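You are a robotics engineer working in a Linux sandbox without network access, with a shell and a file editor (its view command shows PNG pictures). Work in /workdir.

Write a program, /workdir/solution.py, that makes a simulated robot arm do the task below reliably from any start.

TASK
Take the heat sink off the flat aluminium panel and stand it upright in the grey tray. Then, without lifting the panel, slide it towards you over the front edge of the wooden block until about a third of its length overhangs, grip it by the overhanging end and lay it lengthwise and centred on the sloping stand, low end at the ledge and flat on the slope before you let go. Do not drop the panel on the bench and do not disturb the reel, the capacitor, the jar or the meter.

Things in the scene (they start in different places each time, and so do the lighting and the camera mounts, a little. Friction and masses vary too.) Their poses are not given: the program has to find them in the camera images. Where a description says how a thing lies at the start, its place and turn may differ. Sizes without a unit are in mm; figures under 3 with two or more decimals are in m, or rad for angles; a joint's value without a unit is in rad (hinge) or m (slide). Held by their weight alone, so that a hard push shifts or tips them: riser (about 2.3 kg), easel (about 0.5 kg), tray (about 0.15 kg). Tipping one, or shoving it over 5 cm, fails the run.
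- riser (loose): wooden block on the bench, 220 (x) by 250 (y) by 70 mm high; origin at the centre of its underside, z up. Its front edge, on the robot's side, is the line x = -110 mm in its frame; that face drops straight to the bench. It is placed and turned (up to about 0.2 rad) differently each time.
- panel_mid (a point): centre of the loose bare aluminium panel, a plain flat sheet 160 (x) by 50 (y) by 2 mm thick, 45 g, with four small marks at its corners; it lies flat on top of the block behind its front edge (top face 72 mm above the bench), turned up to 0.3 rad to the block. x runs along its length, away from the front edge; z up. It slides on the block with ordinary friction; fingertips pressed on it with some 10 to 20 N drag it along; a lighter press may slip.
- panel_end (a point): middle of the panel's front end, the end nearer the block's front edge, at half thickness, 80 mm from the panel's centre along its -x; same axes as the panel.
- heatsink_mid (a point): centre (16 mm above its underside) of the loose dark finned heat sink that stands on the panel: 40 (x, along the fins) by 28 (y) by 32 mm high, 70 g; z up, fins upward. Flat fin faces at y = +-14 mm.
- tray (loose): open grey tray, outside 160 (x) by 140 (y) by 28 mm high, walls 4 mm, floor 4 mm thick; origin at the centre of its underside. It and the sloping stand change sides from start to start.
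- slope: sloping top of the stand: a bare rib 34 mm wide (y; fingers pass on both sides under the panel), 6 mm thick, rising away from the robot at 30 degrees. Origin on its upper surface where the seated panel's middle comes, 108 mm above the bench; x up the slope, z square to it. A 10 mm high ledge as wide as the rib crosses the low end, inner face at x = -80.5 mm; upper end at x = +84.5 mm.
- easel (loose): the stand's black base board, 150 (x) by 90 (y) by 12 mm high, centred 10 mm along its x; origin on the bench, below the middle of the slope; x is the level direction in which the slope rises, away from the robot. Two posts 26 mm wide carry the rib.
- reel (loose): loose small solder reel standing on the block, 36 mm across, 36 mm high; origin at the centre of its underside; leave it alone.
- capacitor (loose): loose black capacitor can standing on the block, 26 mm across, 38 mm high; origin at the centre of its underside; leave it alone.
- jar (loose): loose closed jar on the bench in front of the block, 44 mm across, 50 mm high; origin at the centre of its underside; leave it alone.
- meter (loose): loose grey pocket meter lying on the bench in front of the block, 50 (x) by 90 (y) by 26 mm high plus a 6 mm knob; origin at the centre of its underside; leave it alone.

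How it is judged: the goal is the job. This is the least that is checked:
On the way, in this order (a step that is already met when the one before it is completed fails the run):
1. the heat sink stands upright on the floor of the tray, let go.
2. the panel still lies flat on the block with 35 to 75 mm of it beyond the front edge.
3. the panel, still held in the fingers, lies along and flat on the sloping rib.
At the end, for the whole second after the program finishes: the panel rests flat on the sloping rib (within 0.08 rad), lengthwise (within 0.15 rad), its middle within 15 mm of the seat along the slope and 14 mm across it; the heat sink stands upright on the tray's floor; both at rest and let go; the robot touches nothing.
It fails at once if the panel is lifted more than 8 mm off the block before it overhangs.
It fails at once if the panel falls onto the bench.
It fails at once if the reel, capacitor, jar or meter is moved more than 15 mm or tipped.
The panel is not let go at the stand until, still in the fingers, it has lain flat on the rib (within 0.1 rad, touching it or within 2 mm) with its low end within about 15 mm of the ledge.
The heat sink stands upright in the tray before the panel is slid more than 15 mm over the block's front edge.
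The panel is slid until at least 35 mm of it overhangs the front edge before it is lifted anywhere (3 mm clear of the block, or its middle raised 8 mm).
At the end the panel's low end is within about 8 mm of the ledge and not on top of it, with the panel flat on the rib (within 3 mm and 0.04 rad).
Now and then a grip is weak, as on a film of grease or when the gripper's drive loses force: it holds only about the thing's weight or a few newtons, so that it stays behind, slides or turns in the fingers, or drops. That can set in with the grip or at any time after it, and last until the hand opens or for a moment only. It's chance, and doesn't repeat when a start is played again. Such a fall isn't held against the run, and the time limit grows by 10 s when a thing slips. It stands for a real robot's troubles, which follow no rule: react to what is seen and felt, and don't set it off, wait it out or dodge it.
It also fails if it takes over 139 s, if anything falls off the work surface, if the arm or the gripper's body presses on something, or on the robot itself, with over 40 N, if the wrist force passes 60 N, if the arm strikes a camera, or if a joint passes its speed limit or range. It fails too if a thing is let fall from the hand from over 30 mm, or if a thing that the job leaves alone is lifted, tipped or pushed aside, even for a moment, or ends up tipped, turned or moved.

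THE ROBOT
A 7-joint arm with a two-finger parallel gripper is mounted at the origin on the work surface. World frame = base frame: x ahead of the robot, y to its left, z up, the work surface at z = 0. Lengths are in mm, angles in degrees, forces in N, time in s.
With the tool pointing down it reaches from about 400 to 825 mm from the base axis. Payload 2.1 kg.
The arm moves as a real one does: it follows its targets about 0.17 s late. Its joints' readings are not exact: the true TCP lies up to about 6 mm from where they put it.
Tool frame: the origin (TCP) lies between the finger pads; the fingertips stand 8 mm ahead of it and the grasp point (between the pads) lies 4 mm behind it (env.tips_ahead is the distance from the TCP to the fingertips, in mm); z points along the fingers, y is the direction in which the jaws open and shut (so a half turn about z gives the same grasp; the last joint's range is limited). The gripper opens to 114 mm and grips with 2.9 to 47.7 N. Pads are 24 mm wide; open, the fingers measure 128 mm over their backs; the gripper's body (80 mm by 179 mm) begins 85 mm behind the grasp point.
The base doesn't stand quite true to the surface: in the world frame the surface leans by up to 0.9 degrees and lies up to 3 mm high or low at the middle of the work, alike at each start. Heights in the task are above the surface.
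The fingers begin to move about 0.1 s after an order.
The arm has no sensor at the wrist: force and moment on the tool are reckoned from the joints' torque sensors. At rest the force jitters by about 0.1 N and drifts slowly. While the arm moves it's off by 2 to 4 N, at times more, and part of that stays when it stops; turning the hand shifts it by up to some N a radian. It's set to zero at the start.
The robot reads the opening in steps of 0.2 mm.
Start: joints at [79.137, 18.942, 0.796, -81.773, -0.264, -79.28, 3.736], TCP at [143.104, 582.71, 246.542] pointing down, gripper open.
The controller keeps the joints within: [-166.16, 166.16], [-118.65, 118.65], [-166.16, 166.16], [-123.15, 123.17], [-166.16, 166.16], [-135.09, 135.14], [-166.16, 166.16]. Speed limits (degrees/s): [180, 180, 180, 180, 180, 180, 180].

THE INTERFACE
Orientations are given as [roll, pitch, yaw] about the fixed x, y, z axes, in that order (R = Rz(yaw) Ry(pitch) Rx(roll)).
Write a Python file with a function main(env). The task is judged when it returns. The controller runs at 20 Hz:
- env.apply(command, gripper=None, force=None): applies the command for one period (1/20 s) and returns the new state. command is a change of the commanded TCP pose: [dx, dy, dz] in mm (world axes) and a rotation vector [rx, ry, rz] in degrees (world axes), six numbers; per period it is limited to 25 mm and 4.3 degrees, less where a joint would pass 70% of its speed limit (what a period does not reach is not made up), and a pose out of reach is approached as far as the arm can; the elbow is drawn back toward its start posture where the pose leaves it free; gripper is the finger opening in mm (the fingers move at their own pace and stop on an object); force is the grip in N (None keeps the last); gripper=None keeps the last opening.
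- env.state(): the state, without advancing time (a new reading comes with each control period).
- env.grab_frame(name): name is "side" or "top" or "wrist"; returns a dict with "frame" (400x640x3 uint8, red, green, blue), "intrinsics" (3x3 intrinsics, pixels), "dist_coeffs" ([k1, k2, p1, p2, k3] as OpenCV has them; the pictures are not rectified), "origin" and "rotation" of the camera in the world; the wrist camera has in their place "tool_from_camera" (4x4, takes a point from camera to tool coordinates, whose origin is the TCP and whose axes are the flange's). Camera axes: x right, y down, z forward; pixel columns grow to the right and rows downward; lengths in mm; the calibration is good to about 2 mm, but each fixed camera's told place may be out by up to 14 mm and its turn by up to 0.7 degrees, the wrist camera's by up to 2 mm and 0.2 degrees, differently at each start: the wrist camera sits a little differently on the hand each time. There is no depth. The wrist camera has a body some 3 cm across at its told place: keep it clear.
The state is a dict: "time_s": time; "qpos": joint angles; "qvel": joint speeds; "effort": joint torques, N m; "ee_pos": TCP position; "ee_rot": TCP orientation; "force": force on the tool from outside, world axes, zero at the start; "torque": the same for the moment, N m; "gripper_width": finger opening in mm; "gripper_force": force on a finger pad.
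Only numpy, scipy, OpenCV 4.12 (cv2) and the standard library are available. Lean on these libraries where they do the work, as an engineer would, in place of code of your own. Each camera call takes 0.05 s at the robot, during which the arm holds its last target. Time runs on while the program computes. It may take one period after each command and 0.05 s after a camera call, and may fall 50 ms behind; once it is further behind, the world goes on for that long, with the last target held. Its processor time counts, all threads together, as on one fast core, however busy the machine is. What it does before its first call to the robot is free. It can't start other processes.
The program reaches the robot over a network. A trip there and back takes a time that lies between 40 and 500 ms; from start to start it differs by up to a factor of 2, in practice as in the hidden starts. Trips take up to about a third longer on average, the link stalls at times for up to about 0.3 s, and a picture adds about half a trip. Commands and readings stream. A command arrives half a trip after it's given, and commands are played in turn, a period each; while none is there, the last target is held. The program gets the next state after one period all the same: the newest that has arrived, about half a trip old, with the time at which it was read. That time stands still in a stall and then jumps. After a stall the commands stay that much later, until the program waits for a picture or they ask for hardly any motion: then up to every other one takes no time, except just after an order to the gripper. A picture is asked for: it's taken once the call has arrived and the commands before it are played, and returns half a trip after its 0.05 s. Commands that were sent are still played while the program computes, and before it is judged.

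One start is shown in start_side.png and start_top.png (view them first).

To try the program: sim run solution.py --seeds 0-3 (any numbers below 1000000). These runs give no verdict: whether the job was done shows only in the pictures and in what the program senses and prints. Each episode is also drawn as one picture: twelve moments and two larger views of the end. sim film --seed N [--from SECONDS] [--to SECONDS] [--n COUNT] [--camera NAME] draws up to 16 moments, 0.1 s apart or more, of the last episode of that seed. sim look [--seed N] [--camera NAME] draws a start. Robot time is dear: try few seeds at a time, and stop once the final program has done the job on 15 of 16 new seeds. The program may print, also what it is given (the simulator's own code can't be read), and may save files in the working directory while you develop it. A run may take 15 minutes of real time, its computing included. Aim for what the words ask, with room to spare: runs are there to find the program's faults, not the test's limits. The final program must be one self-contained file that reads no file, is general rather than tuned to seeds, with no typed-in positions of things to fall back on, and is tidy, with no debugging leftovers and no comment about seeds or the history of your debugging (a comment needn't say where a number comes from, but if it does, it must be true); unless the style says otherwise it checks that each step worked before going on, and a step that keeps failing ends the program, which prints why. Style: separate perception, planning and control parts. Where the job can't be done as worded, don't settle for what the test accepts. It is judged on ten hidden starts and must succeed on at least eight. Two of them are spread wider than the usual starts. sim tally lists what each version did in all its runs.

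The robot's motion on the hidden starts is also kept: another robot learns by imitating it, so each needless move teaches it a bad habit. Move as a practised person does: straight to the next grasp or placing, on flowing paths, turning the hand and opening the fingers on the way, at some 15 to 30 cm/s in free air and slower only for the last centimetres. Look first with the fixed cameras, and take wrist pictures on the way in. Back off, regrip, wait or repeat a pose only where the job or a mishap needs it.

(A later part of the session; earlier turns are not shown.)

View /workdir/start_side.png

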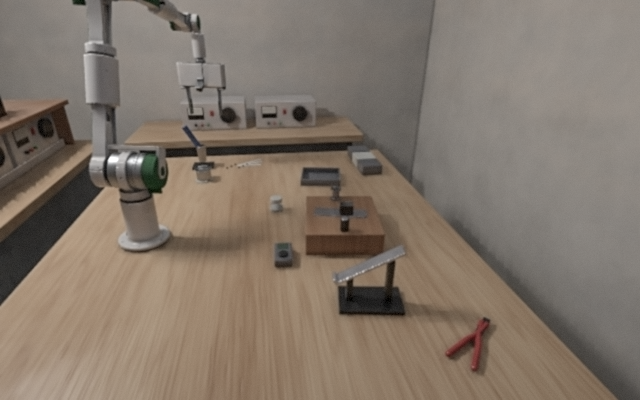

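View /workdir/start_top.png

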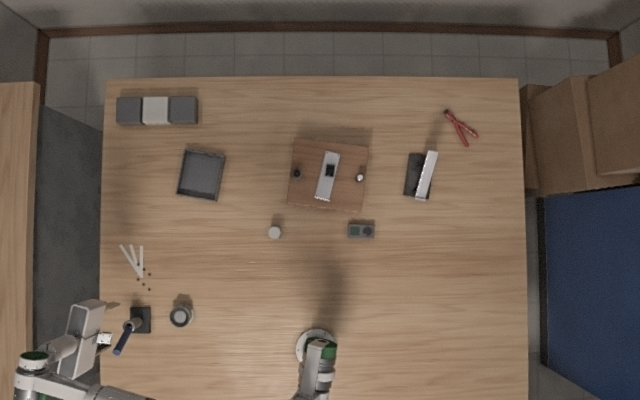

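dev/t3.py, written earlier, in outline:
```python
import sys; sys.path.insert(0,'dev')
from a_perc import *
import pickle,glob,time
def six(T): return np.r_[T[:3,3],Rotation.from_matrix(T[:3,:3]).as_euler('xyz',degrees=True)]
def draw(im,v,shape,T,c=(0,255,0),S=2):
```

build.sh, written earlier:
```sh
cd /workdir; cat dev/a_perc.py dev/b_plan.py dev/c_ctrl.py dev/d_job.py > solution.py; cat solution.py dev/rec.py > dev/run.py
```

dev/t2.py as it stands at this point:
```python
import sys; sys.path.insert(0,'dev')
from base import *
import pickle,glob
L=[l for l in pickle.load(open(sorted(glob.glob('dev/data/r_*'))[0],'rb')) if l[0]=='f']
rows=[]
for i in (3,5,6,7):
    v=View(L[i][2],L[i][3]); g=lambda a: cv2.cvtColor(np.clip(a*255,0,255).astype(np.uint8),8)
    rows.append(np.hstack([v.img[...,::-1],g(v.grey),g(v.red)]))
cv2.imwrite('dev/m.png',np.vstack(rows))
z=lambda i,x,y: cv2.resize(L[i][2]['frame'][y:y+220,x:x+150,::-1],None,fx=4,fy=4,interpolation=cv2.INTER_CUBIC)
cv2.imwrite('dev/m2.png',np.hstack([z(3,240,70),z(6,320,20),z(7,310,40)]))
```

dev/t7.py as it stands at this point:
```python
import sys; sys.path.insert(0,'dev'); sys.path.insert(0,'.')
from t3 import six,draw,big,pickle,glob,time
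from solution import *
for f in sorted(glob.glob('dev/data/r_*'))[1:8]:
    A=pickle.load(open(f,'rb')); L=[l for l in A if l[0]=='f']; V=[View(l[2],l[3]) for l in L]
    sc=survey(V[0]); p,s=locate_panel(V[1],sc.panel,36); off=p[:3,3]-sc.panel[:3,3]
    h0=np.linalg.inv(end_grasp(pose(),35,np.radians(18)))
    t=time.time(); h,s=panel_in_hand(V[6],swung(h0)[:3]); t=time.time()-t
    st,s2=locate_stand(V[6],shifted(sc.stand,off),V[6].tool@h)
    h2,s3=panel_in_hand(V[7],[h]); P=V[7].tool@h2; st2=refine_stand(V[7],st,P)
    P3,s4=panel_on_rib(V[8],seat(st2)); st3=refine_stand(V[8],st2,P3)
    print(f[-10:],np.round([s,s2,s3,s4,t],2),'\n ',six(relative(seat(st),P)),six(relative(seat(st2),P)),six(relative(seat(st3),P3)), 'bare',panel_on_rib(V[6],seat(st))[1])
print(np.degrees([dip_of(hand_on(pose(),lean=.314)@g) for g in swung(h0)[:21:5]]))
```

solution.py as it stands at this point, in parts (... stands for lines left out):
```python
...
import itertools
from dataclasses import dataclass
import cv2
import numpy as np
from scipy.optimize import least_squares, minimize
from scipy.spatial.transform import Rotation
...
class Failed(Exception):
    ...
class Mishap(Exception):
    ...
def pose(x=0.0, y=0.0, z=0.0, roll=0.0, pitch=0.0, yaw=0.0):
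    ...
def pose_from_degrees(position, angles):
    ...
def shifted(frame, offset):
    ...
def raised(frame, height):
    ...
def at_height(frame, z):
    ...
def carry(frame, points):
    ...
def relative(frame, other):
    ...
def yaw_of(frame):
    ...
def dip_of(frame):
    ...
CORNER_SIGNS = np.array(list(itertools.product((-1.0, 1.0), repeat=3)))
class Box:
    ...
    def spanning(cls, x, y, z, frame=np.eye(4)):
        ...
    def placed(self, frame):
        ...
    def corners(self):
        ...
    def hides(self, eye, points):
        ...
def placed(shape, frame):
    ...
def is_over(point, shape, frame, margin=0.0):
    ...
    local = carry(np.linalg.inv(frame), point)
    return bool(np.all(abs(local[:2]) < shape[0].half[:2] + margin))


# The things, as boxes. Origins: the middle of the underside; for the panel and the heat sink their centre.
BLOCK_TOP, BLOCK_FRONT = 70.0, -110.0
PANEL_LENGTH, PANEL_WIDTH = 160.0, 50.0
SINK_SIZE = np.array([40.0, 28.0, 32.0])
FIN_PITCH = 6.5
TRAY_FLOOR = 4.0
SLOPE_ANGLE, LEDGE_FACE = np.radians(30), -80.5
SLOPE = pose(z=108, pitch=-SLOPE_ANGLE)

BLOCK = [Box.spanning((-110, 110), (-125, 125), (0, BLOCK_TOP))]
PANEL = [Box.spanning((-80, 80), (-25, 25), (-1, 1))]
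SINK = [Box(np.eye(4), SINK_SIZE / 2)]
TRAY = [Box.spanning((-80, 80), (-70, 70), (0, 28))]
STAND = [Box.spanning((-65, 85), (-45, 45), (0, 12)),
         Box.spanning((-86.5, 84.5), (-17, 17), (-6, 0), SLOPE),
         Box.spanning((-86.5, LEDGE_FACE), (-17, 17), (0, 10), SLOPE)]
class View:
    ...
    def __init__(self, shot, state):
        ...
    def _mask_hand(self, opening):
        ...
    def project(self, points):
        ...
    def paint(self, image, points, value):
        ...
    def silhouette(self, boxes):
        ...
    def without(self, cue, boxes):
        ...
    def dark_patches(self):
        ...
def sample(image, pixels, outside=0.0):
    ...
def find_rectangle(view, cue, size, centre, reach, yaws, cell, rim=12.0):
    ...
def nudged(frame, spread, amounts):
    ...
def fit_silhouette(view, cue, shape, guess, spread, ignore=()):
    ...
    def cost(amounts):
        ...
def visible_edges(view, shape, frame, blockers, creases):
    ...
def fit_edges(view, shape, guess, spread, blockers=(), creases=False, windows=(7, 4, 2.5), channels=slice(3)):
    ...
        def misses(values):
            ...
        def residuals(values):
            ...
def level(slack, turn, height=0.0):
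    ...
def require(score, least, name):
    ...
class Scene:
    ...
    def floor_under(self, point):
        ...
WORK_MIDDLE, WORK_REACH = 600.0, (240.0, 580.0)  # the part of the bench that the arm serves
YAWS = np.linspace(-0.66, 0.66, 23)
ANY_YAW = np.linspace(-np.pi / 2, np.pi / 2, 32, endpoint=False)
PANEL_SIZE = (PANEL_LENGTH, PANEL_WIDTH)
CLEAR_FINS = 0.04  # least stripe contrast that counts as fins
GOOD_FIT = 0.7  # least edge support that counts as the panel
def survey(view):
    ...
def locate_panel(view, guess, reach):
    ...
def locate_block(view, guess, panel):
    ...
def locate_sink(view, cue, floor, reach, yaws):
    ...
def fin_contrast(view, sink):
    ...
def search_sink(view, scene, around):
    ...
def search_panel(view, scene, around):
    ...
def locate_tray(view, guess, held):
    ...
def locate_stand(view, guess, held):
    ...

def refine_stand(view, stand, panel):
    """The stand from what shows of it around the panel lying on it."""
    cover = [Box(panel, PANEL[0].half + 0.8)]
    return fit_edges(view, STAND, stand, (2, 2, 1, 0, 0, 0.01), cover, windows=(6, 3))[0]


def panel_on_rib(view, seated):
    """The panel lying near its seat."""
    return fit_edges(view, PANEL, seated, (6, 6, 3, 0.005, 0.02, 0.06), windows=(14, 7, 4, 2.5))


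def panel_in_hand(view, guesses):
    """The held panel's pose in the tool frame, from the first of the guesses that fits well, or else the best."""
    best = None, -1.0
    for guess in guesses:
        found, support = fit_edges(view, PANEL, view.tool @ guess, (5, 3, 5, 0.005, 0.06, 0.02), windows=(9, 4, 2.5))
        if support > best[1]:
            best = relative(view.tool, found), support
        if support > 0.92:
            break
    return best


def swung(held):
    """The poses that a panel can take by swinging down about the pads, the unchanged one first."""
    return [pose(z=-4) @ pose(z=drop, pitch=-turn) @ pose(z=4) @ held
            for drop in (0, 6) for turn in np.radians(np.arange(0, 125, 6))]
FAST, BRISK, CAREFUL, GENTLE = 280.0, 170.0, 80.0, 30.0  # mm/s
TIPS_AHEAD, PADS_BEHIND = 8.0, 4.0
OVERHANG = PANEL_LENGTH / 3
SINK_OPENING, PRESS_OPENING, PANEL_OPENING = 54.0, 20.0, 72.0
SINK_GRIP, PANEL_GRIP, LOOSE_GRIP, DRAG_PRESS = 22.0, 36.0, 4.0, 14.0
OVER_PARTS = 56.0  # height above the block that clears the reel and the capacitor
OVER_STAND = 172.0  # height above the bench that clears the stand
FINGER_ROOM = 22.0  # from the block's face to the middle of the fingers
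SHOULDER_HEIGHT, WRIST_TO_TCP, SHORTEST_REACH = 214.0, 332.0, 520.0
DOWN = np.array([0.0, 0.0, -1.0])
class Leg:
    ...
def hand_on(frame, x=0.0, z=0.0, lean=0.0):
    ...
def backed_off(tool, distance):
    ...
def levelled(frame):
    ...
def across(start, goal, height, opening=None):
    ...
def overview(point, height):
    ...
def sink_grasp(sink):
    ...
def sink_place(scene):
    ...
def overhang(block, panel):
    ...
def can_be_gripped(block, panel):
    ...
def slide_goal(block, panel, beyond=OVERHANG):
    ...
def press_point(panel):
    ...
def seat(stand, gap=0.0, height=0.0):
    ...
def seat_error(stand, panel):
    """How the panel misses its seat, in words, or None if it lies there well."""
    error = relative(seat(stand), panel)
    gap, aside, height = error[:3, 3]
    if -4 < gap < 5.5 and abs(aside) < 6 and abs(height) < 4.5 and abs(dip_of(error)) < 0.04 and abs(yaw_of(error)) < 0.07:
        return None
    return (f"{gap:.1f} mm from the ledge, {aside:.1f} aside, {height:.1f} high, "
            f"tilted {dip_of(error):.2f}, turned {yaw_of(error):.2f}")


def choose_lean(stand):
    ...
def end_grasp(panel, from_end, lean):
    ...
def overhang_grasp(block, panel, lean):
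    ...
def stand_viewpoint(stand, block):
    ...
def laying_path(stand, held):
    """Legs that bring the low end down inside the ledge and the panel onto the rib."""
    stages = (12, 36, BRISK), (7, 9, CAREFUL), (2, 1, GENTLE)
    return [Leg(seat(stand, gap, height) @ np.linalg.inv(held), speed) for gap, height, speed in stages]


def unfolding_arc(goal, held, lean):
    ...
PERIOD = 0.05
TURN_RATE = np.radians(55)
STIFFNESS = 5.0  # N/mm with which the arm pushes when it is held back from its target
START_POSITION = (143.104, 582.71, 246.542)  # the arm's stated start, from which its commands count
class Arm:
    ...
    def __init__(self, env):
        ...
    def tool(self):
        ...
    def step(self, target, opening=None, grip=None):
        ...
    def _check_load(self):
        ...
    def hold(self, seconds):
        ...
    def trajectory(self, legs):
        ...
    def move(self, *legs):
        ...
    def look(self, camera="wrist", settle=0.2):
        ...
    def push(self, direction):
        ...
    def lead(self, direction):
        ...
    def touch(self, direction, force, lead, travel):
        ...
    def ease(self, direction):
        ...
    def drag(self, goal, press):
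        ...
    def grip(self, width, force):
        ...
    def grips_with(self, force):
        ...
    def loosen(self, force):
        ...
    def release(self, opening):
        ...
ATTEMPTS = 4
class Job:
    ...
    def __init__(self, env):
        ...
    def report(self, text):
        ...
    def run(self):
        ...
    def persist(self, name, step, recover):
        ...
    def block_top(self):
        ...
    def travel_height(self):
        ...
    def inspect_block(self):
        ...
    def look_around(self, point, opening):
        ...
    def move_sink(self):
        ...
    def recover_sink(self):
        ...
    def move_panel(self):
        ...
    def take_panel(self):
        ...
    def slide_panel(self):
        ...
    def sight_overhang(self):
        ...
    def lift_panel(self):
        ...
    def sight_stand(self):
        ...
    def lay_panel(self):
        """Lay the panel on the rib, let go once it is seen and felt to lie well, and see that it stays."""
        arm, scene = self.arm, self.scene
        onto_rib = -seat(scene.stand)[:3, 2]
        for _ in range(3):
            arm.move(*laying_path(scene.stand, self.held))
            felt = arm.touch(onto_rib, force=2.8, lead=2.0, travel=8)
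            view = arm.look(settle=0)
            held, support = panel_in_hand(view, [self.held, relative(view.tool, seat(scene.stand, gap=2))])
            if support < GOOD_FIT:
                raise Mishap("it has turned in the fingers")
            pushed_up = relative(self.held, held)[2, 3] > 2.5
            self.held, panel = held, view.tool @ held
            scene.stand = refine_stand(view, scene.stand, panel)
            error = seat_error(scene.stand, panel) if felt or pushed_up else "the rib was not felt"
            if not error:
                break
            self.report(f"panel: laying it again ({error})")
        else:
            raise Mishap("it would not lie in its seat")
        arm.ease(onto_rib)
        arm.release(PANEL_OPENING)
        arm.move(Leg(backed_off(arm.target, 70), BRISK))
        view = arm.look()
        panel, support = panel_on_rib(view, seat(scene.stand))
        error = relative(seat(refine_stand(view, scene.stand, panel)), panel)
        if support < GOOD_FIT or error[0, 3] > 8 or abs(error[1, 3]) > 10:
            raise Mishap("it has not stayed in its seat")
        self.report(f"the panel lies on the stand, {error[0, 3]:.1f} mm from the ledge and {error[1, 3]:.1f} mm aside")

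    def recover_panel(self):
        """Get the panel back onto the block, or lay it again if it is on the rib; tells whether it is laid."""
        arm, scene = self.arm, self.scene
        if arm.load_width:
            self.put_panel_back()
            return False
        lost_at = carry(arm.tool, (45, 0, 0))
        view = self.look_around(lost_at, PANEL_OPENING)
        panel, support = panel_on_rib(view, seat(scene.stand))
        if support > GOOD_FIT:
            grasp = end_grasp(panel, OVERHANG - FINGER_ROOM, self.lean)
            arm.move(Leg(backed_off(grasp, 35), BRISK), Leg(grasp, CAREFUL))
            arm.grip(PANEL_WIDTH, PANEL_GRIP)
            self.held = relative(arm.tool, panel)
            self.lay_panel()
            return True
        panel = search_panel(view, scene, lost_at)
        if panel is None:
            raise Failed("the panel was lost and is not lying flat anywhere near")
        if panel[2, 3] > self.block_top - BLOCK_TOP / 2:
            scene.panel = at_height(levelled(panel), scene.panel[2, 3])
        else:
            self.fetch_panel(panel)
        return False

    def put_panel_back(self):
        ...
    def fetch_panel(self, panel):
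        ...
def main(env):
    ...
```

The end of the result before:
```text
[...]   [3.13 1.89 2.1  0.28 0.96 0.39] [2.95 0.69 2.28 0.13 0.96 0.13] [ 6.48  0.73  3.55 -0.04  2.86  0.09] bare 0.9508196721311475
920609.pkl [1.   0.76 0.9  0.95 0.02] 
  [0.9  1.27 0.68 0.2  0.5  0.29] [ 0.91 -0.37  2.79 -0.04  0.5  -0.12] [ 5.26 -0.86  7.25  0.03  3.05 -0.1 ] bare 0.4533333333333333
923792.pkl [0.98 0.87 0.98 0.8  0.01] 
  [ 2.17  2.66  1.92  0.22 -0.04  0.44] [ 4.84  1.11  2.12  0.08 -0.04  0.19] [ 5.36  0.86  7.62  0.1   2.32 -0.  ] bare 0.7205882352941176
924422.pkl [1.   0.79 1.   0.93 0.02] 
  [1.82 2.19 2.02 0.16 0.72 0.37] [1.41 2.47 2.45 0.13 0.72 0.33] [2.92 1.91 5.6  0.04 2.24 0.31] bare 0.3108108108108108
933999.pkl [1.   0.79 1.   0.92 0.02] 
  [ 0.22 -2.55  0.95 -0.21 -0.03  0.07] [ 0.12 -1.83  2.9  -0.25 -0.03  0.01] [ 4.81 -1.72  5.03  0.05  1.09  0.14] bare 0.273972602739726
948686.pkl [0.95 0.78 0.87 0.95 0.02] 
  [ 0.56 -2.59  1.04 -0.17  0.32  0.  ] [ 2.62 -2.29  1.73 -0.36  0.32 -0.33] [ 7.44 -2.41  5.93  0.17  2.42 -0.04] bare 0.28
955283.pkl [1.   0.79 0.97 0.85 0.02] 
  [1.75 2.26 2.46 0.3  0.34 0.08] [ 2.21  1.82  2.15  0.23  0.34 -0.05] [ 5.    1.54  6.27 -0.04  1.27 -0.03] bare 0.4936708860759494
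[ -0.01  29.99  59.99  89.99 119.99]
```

```bash
cd /workdir; cat > dev/t8.py <<'E'
import sys; sys.path.insert(0,'dev'); sys.path.insert(0,'.')
from t3 import six,draw,big,pickle,glob,time
import solution as S
from solution import *
D=[]
for f in sorted(glob.glob('dev/data/r_*'))[1:8]:
    A=pickle.load(open(f,'rb')); L=[l for l in A if l[0]=='f']; V=[View(l[2],l[3]) for l in L]
    sc=survey(V[0]); p,s=locate_panel(V[1],sc.panel,36); off=p[:3,3]-sc.panel[:3,3]
    out=[]
    for sx in(-1,1):
      for sy in (-1,1):
        X,Y=np.meshgrid(sx*np.arange(70,77.5,.1),sy*np.arange(15,22.5,.1)); w=sample(V[1].light,V[1].project(carry(p,np.stack([X,Y,X*0+1],-1))))
        w=np.clip(w.min()+.3-w,0,None); out+= [(X*w).sum()/w.sum(),(Y*w).sum()/w.sum()]
    print(np.round(out,1))
    h0=np.linalg.inv(end_grasp(pose(),35,np.radians(18))); h,s=panel_in_hand(V[6],swung(h0)[:3]); h2,s3=panel_in_hand(V[7],[h])
    D.append((V,shifted(sc.stand,off),h,h2))
for b,lo in ((0,-86.5),(.5,-86.5),(.8,-86.5),(.5,-88),(.5,-85)):
    S.STAND[:]=[Box.spanning((-65+b, 85-b), (-45+b, 45-b), (0, 12)),Box.spanning((lo+b, 84.5-b), (-17+b, 17-b), (-6, 0), SLOPE),Box.spanning((lo+b, LEDGE_FACE), (-17+b, 17-b), (0, 10), SLOPE)]
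    R=[]
    for V,g,h,h2 in D:
        st,s2=locate_stand(V[6],g,V[6].tool@h); P=V[7].tool@h2; st2=refine_stand(V[7],st,P)
        R.append(np.r_[s2,six(relative(seat(st),P))[[0,1,2,4]],six(relative(seat(st2),P))[[0,1,2]]])
    print(b,lo,np.mean(R,0),np.std(R,0))
ims=[]
for V,g,h,h2 in D:
    st,s2=locate_stand(V[6],g,V[6].tool@h)
    for k in (7,8):
        P=V[7].tool@h2
        X,Y=np.meshgrid(np.arange(95,-100,-.25),np.arange(30,-30,-.25),indexing='ij'); w=sample(V[k].light,V[k].project(carry(P,np.stack([X,Y,X*0-1],-1))))
        w=np.r_[w[:120],w[-150:]]; ims.append(np.uint8(np.clip((np.exp(w)-20)*1.3,0,255)))
cv2.imwrite('dev/m.png',np.vstack([np.hstack(ims[0::2]),np.hstack(ims[1::2])]))
E
python3 dev/t8.py
```

View /workdir/dev/m.png

```text
[-73.9 -19.3 -74.   18.6  73.9 -19.1  74.   18.8]
[-73.8 -18.7 -73.9  19.   73.9 -19.   74.   18.9]
[-74.2 -19.3 -74.4  18.5  74.1 -19.5  73.9  18.8]
[-73.8 -18.9 -73.8  19.2  74.4 -19.   74.4  18.8]
[-74.2 -19.  -74.4  19.   73.4 -18.9  73.6  19. ]
[-73.8 -19.3 -74.   18.6  74.1 -19.   74.1  18.9]
[-74.1 -19.1 -74.1  19.1  74.3 -19.3  74.4  19. ]
0 -86.5 [0.8  1.51 0.73 1.59 0.39 2.15 0.23 2.35] [0.03 0.94 2.13 0.64 0.34 1.43 1.67 0.37]
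0.5 -86.5 [ 0.79  0.76  1.4  -1.    0.62  1.32  0.78 -0.68] [0.06 0.9  2.98 1.7  0.33 1.63 2.41 1.85]
0.8 -86.5 [ 0.75  0.42  1.03 -1.52  0.62  0.55  1.91 -1.12] [0.04 1.15 3.5  3.69 0.2  1.71 3.35 2.96]
0.5 -88 [ 0.79  0.75  1.3  -0.9   0.6   0.69  0.76 -0.22] [0.06 0.91 3.01 2.1  0.32 2.01 2.38 2.52]
0.5 -85 [ 0.79  0.75  1.51 -1.11  0.64  1.9   0.81 -1.13] [0.05 0.89 2.99 1.5  0.35 1.33 2.43 1.62]
```

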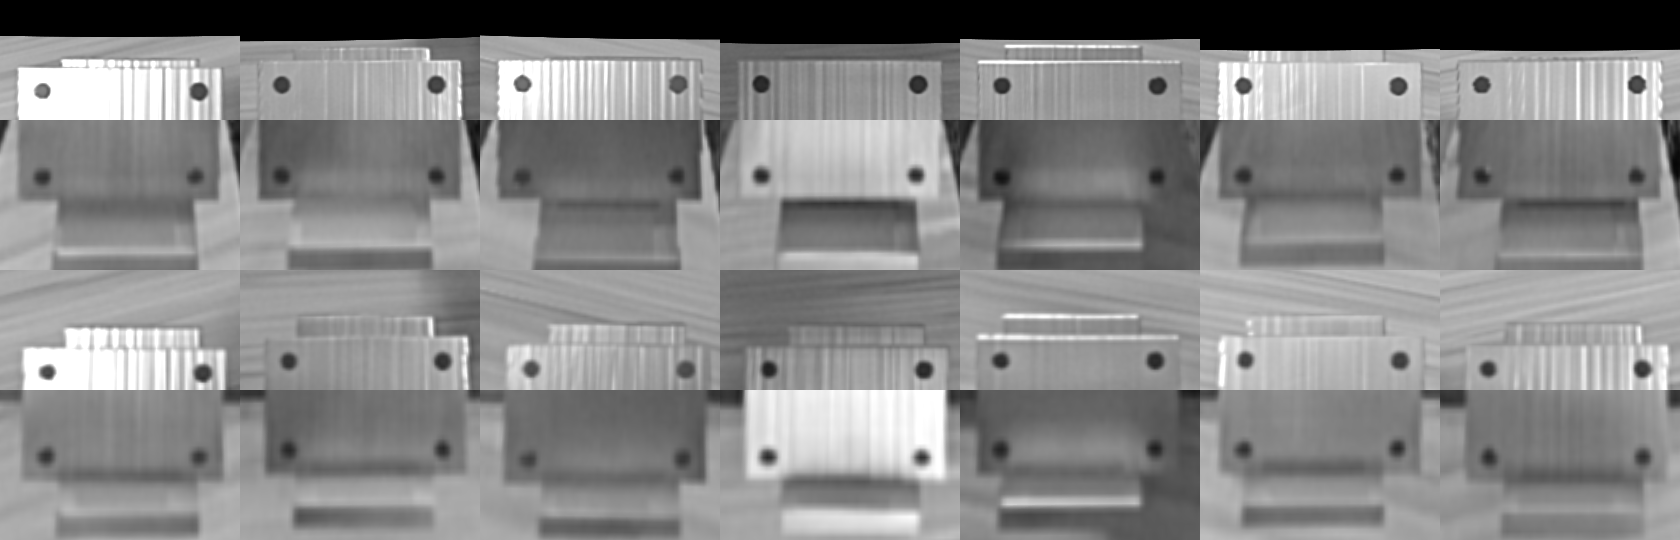

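```bash
cd /workdir; python3 - <<'E'
s=open('dev/a_perc.py').read()
a=s.index("def panel_on_rib"); b=s.index("def panel_in_hand")
s=s[:a]+'''def panel_on_rib(view, seated):
    """The panel lying on the rib, or None. The rib's edges look like the panel's, so this goes by the corner marks."""
    shifts = np.stack(np.meshgrid(np.arange(-12, 36.0), np.arange(-16, 17.0), 0.0), -1).reshape(-1, 1, 1, 3)
    spot = np.array([(0, 0, 0), (4, 0, 0), (-4, 0, 0), (0, 4, 0), (0, -4, 0)])
    matches = []
    for yaw in np.linspace(-0.15, 0.15, 21):
        points = carry(seated, shifts + carry(pose(yaw=yaw), PANEL_MARKS)[:, None] + spot)
        light = sample(view.light, view.project(points).reshape(len(shifts), -1, 2)).reshape(points.shape[:3])
        depth = np.sort(light[..., 1:].min(2) - light[..., 0], axis=1)[:, 1:]  # one mark may be hidden
        best = np.argmax(depth[:, 0] + depth.mean(1))
        matches.append((depth[best, 0] + depth[best].mean(), *shifts[best, 0, 0, :2], yaw))
    score, x, y, yaw = max(matches)
    return seated @ pose(x, y, yaw=yaw) if score > 0.2 else None


'''+s[b:]
s=s.replace("SINK_SIZE = np","PANEL_MARKS = [(x, y, 1) for x in (-74, 74) for y in (-19, 19)]\nSINK_SIZE = np")
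open('dev/a_perc.py','w').write(s)
s=open('dev/b_plan.py').read()
s=s.replace("(2, 1, GENTLE)","(1, 1, GENTLE)").replace("(7, 9, CAREFUL)","(7, 10, CAREFUL)").replace("""    if -4 < gap < 5.5 and abs(aside) < 6 and abs(height) < 4.5 and abs(dip_of(error)) < 0.04 and abs(yaw_of(error)) < 0.07:
""","""    flat = abs(height) < 5.5 and abs(dip_of(error)) < 0.04
    if flat and -4 < gap < 6 and abs(aside) < 6 and abs(yaw_of(error)) < 0.07:
""")
open('dev/b_plan.py','w').write(s)
s=open('dev/d_job.py').read()
a=s.index("        panel, support = panel_on_rib(view, seat(scene.stand))\n        error"); b=s.index("    def recover_panel")
s=s[:a]+'''        panel = panel_on_rib(view, seat(scene.stand))
        if panel is None:
            raise Mishap("it has not stayed on the rib")
        gap, aside, _ = relative(seat(refine_stand(view, scene.stand, panel)), panel)[:3, 3]
        if gap > 7 or abs(aside) > 9:
            raise Mishap("it has not stayed in its seat")
        self.report(f"the panel lies on the stand, {gap:.1f} mm from the ledge and {aside:.1f} mm aside")

'''+s[b:]
s=s.replace("""        panel, support = panel_on_rib(view, seat(scene.stand))
        if support > GOOD_FIT:""","""        panel = panel_on_rib(view, seat(scene.stand))
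        if panel is not None:""")
open('dev/d_job.py','w').write(s)
s=open('dev/t7.py').read()
s=s.replace("P3,s4=panel_on_rib(V[8],seat(st2));","t=time.time(); P3=panel_on_rib(V[8],seat(st2)); t=time.time()-t; s4=0;").replace("seat(st))[1])","seat(st)))")
open('dev/t7.py','w').write(s)
E
sh dev/build.sh; sed -i 's/^    return seated @ pose(x, y, yaw=yaw) if/    print("   score",score)\n&/' solution.py; python3 dev/t7.py; sh dev/build.sh
```

```text
   score 1.4019864
   score 0.22764015
834364.pkl [1.   0.81 0.95 0.   0.08] 
  [3.13 1.89 2.1  0.28 0.96 0.39] [2.95 0.69 2.28 0.13 0.96 0.13] [-0.79  1.07 -0.94  0.04 -0.    0.07] bare [[  0.78   0.41  -0.48 574.57]
 [ -0.39   0.91   0.14 295.68]
 [  0.49   0.07   0.87 119.31]
 [  0.     0.     0.     1.  ]]
   score 0.82319814
   score 0.10531441
920609.pkl [1.   0.76 0.9  0.   0.07] 
  [0.9  1.27 0.68 0.2  0.5  0.29] [ 0.91 -0.37  2.79 -0.04  0.5  -0.12] [-0.89 -0.81  2.04  0.06 -0.    0.11] bare None
   score 0.8262763
   score 0.23465776
923792.pkl [0.98 0.87 0.98 0.   0.07] 
  [ 2.17  2.66  1.92  0.22 -0.04  0.44] [ 4.84  1.11  2.12  0.08 -0.04  0.19] [-0.37  1.23  2.87  0.15 -0.    0.26] bare [[  0.86  -0.16  -0.49 505.34]
 [  0.12   0.99  -0.11 429.7 ]
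 [  0.5    0.03   0.87 117.73]
 [  0.     0.     0.     1.  ]]
   score 1.3759162
   score 0.21186242
924422.pkl [1.   0.79 1.   0.   0.06] 
  [1.82 2.19 2.02 0.16 0.72 0.37] [1.41 2.47 2.45 0.13 0.72 0.33] [-1.15  1.93  0.47  0.06 -0.    0.11] bare [[  0.83   0.24  -0.5  552.18]
 [ -0.25   0.97   0.05 391.81]
 [  0.49   0.08   0.87 117.21]
 [  0.     0.     0.     1.  ]]
   score 1.1444848
   score 0.19056122
933999.pkl [1.   0.79 1.   0.   0.08] 
  [ 0.22 -2.55  0.95 -0.21 -0.03  0.07] [ 0.12 -1.83  2.9  -0.25 -0.03  0.01] [-1.68 -1.45  1.7   0.05 -0.    0.09] bare None
   score 1.3248308
   score 0.09547075
948686.pkl [0.95 0.78 0.87 0.   0.07] 
  [ 0.56 -2.59  1.04 -0.17  0.32  0.  ] [ 2.62 -2.29  1.73 -0.36  0.32 -0.33] [-0.84 -2.84 -0.5   0.22  0.   -0.48] bare None
   score 1.1050875
   score 0.14532661
955283.pkl [1.   0.79 0.97 0.   0.07] 
  [1.75 2.26 2.46 0.3  0.34 0.08] [ 2.21  1.82  2.15  0.23  0.34 -0.05] [-1.09  1.41  2.15  0.02 -0.    0.04] bare None
[ -0.01  29.99  59.99  89.99 119.99]
```

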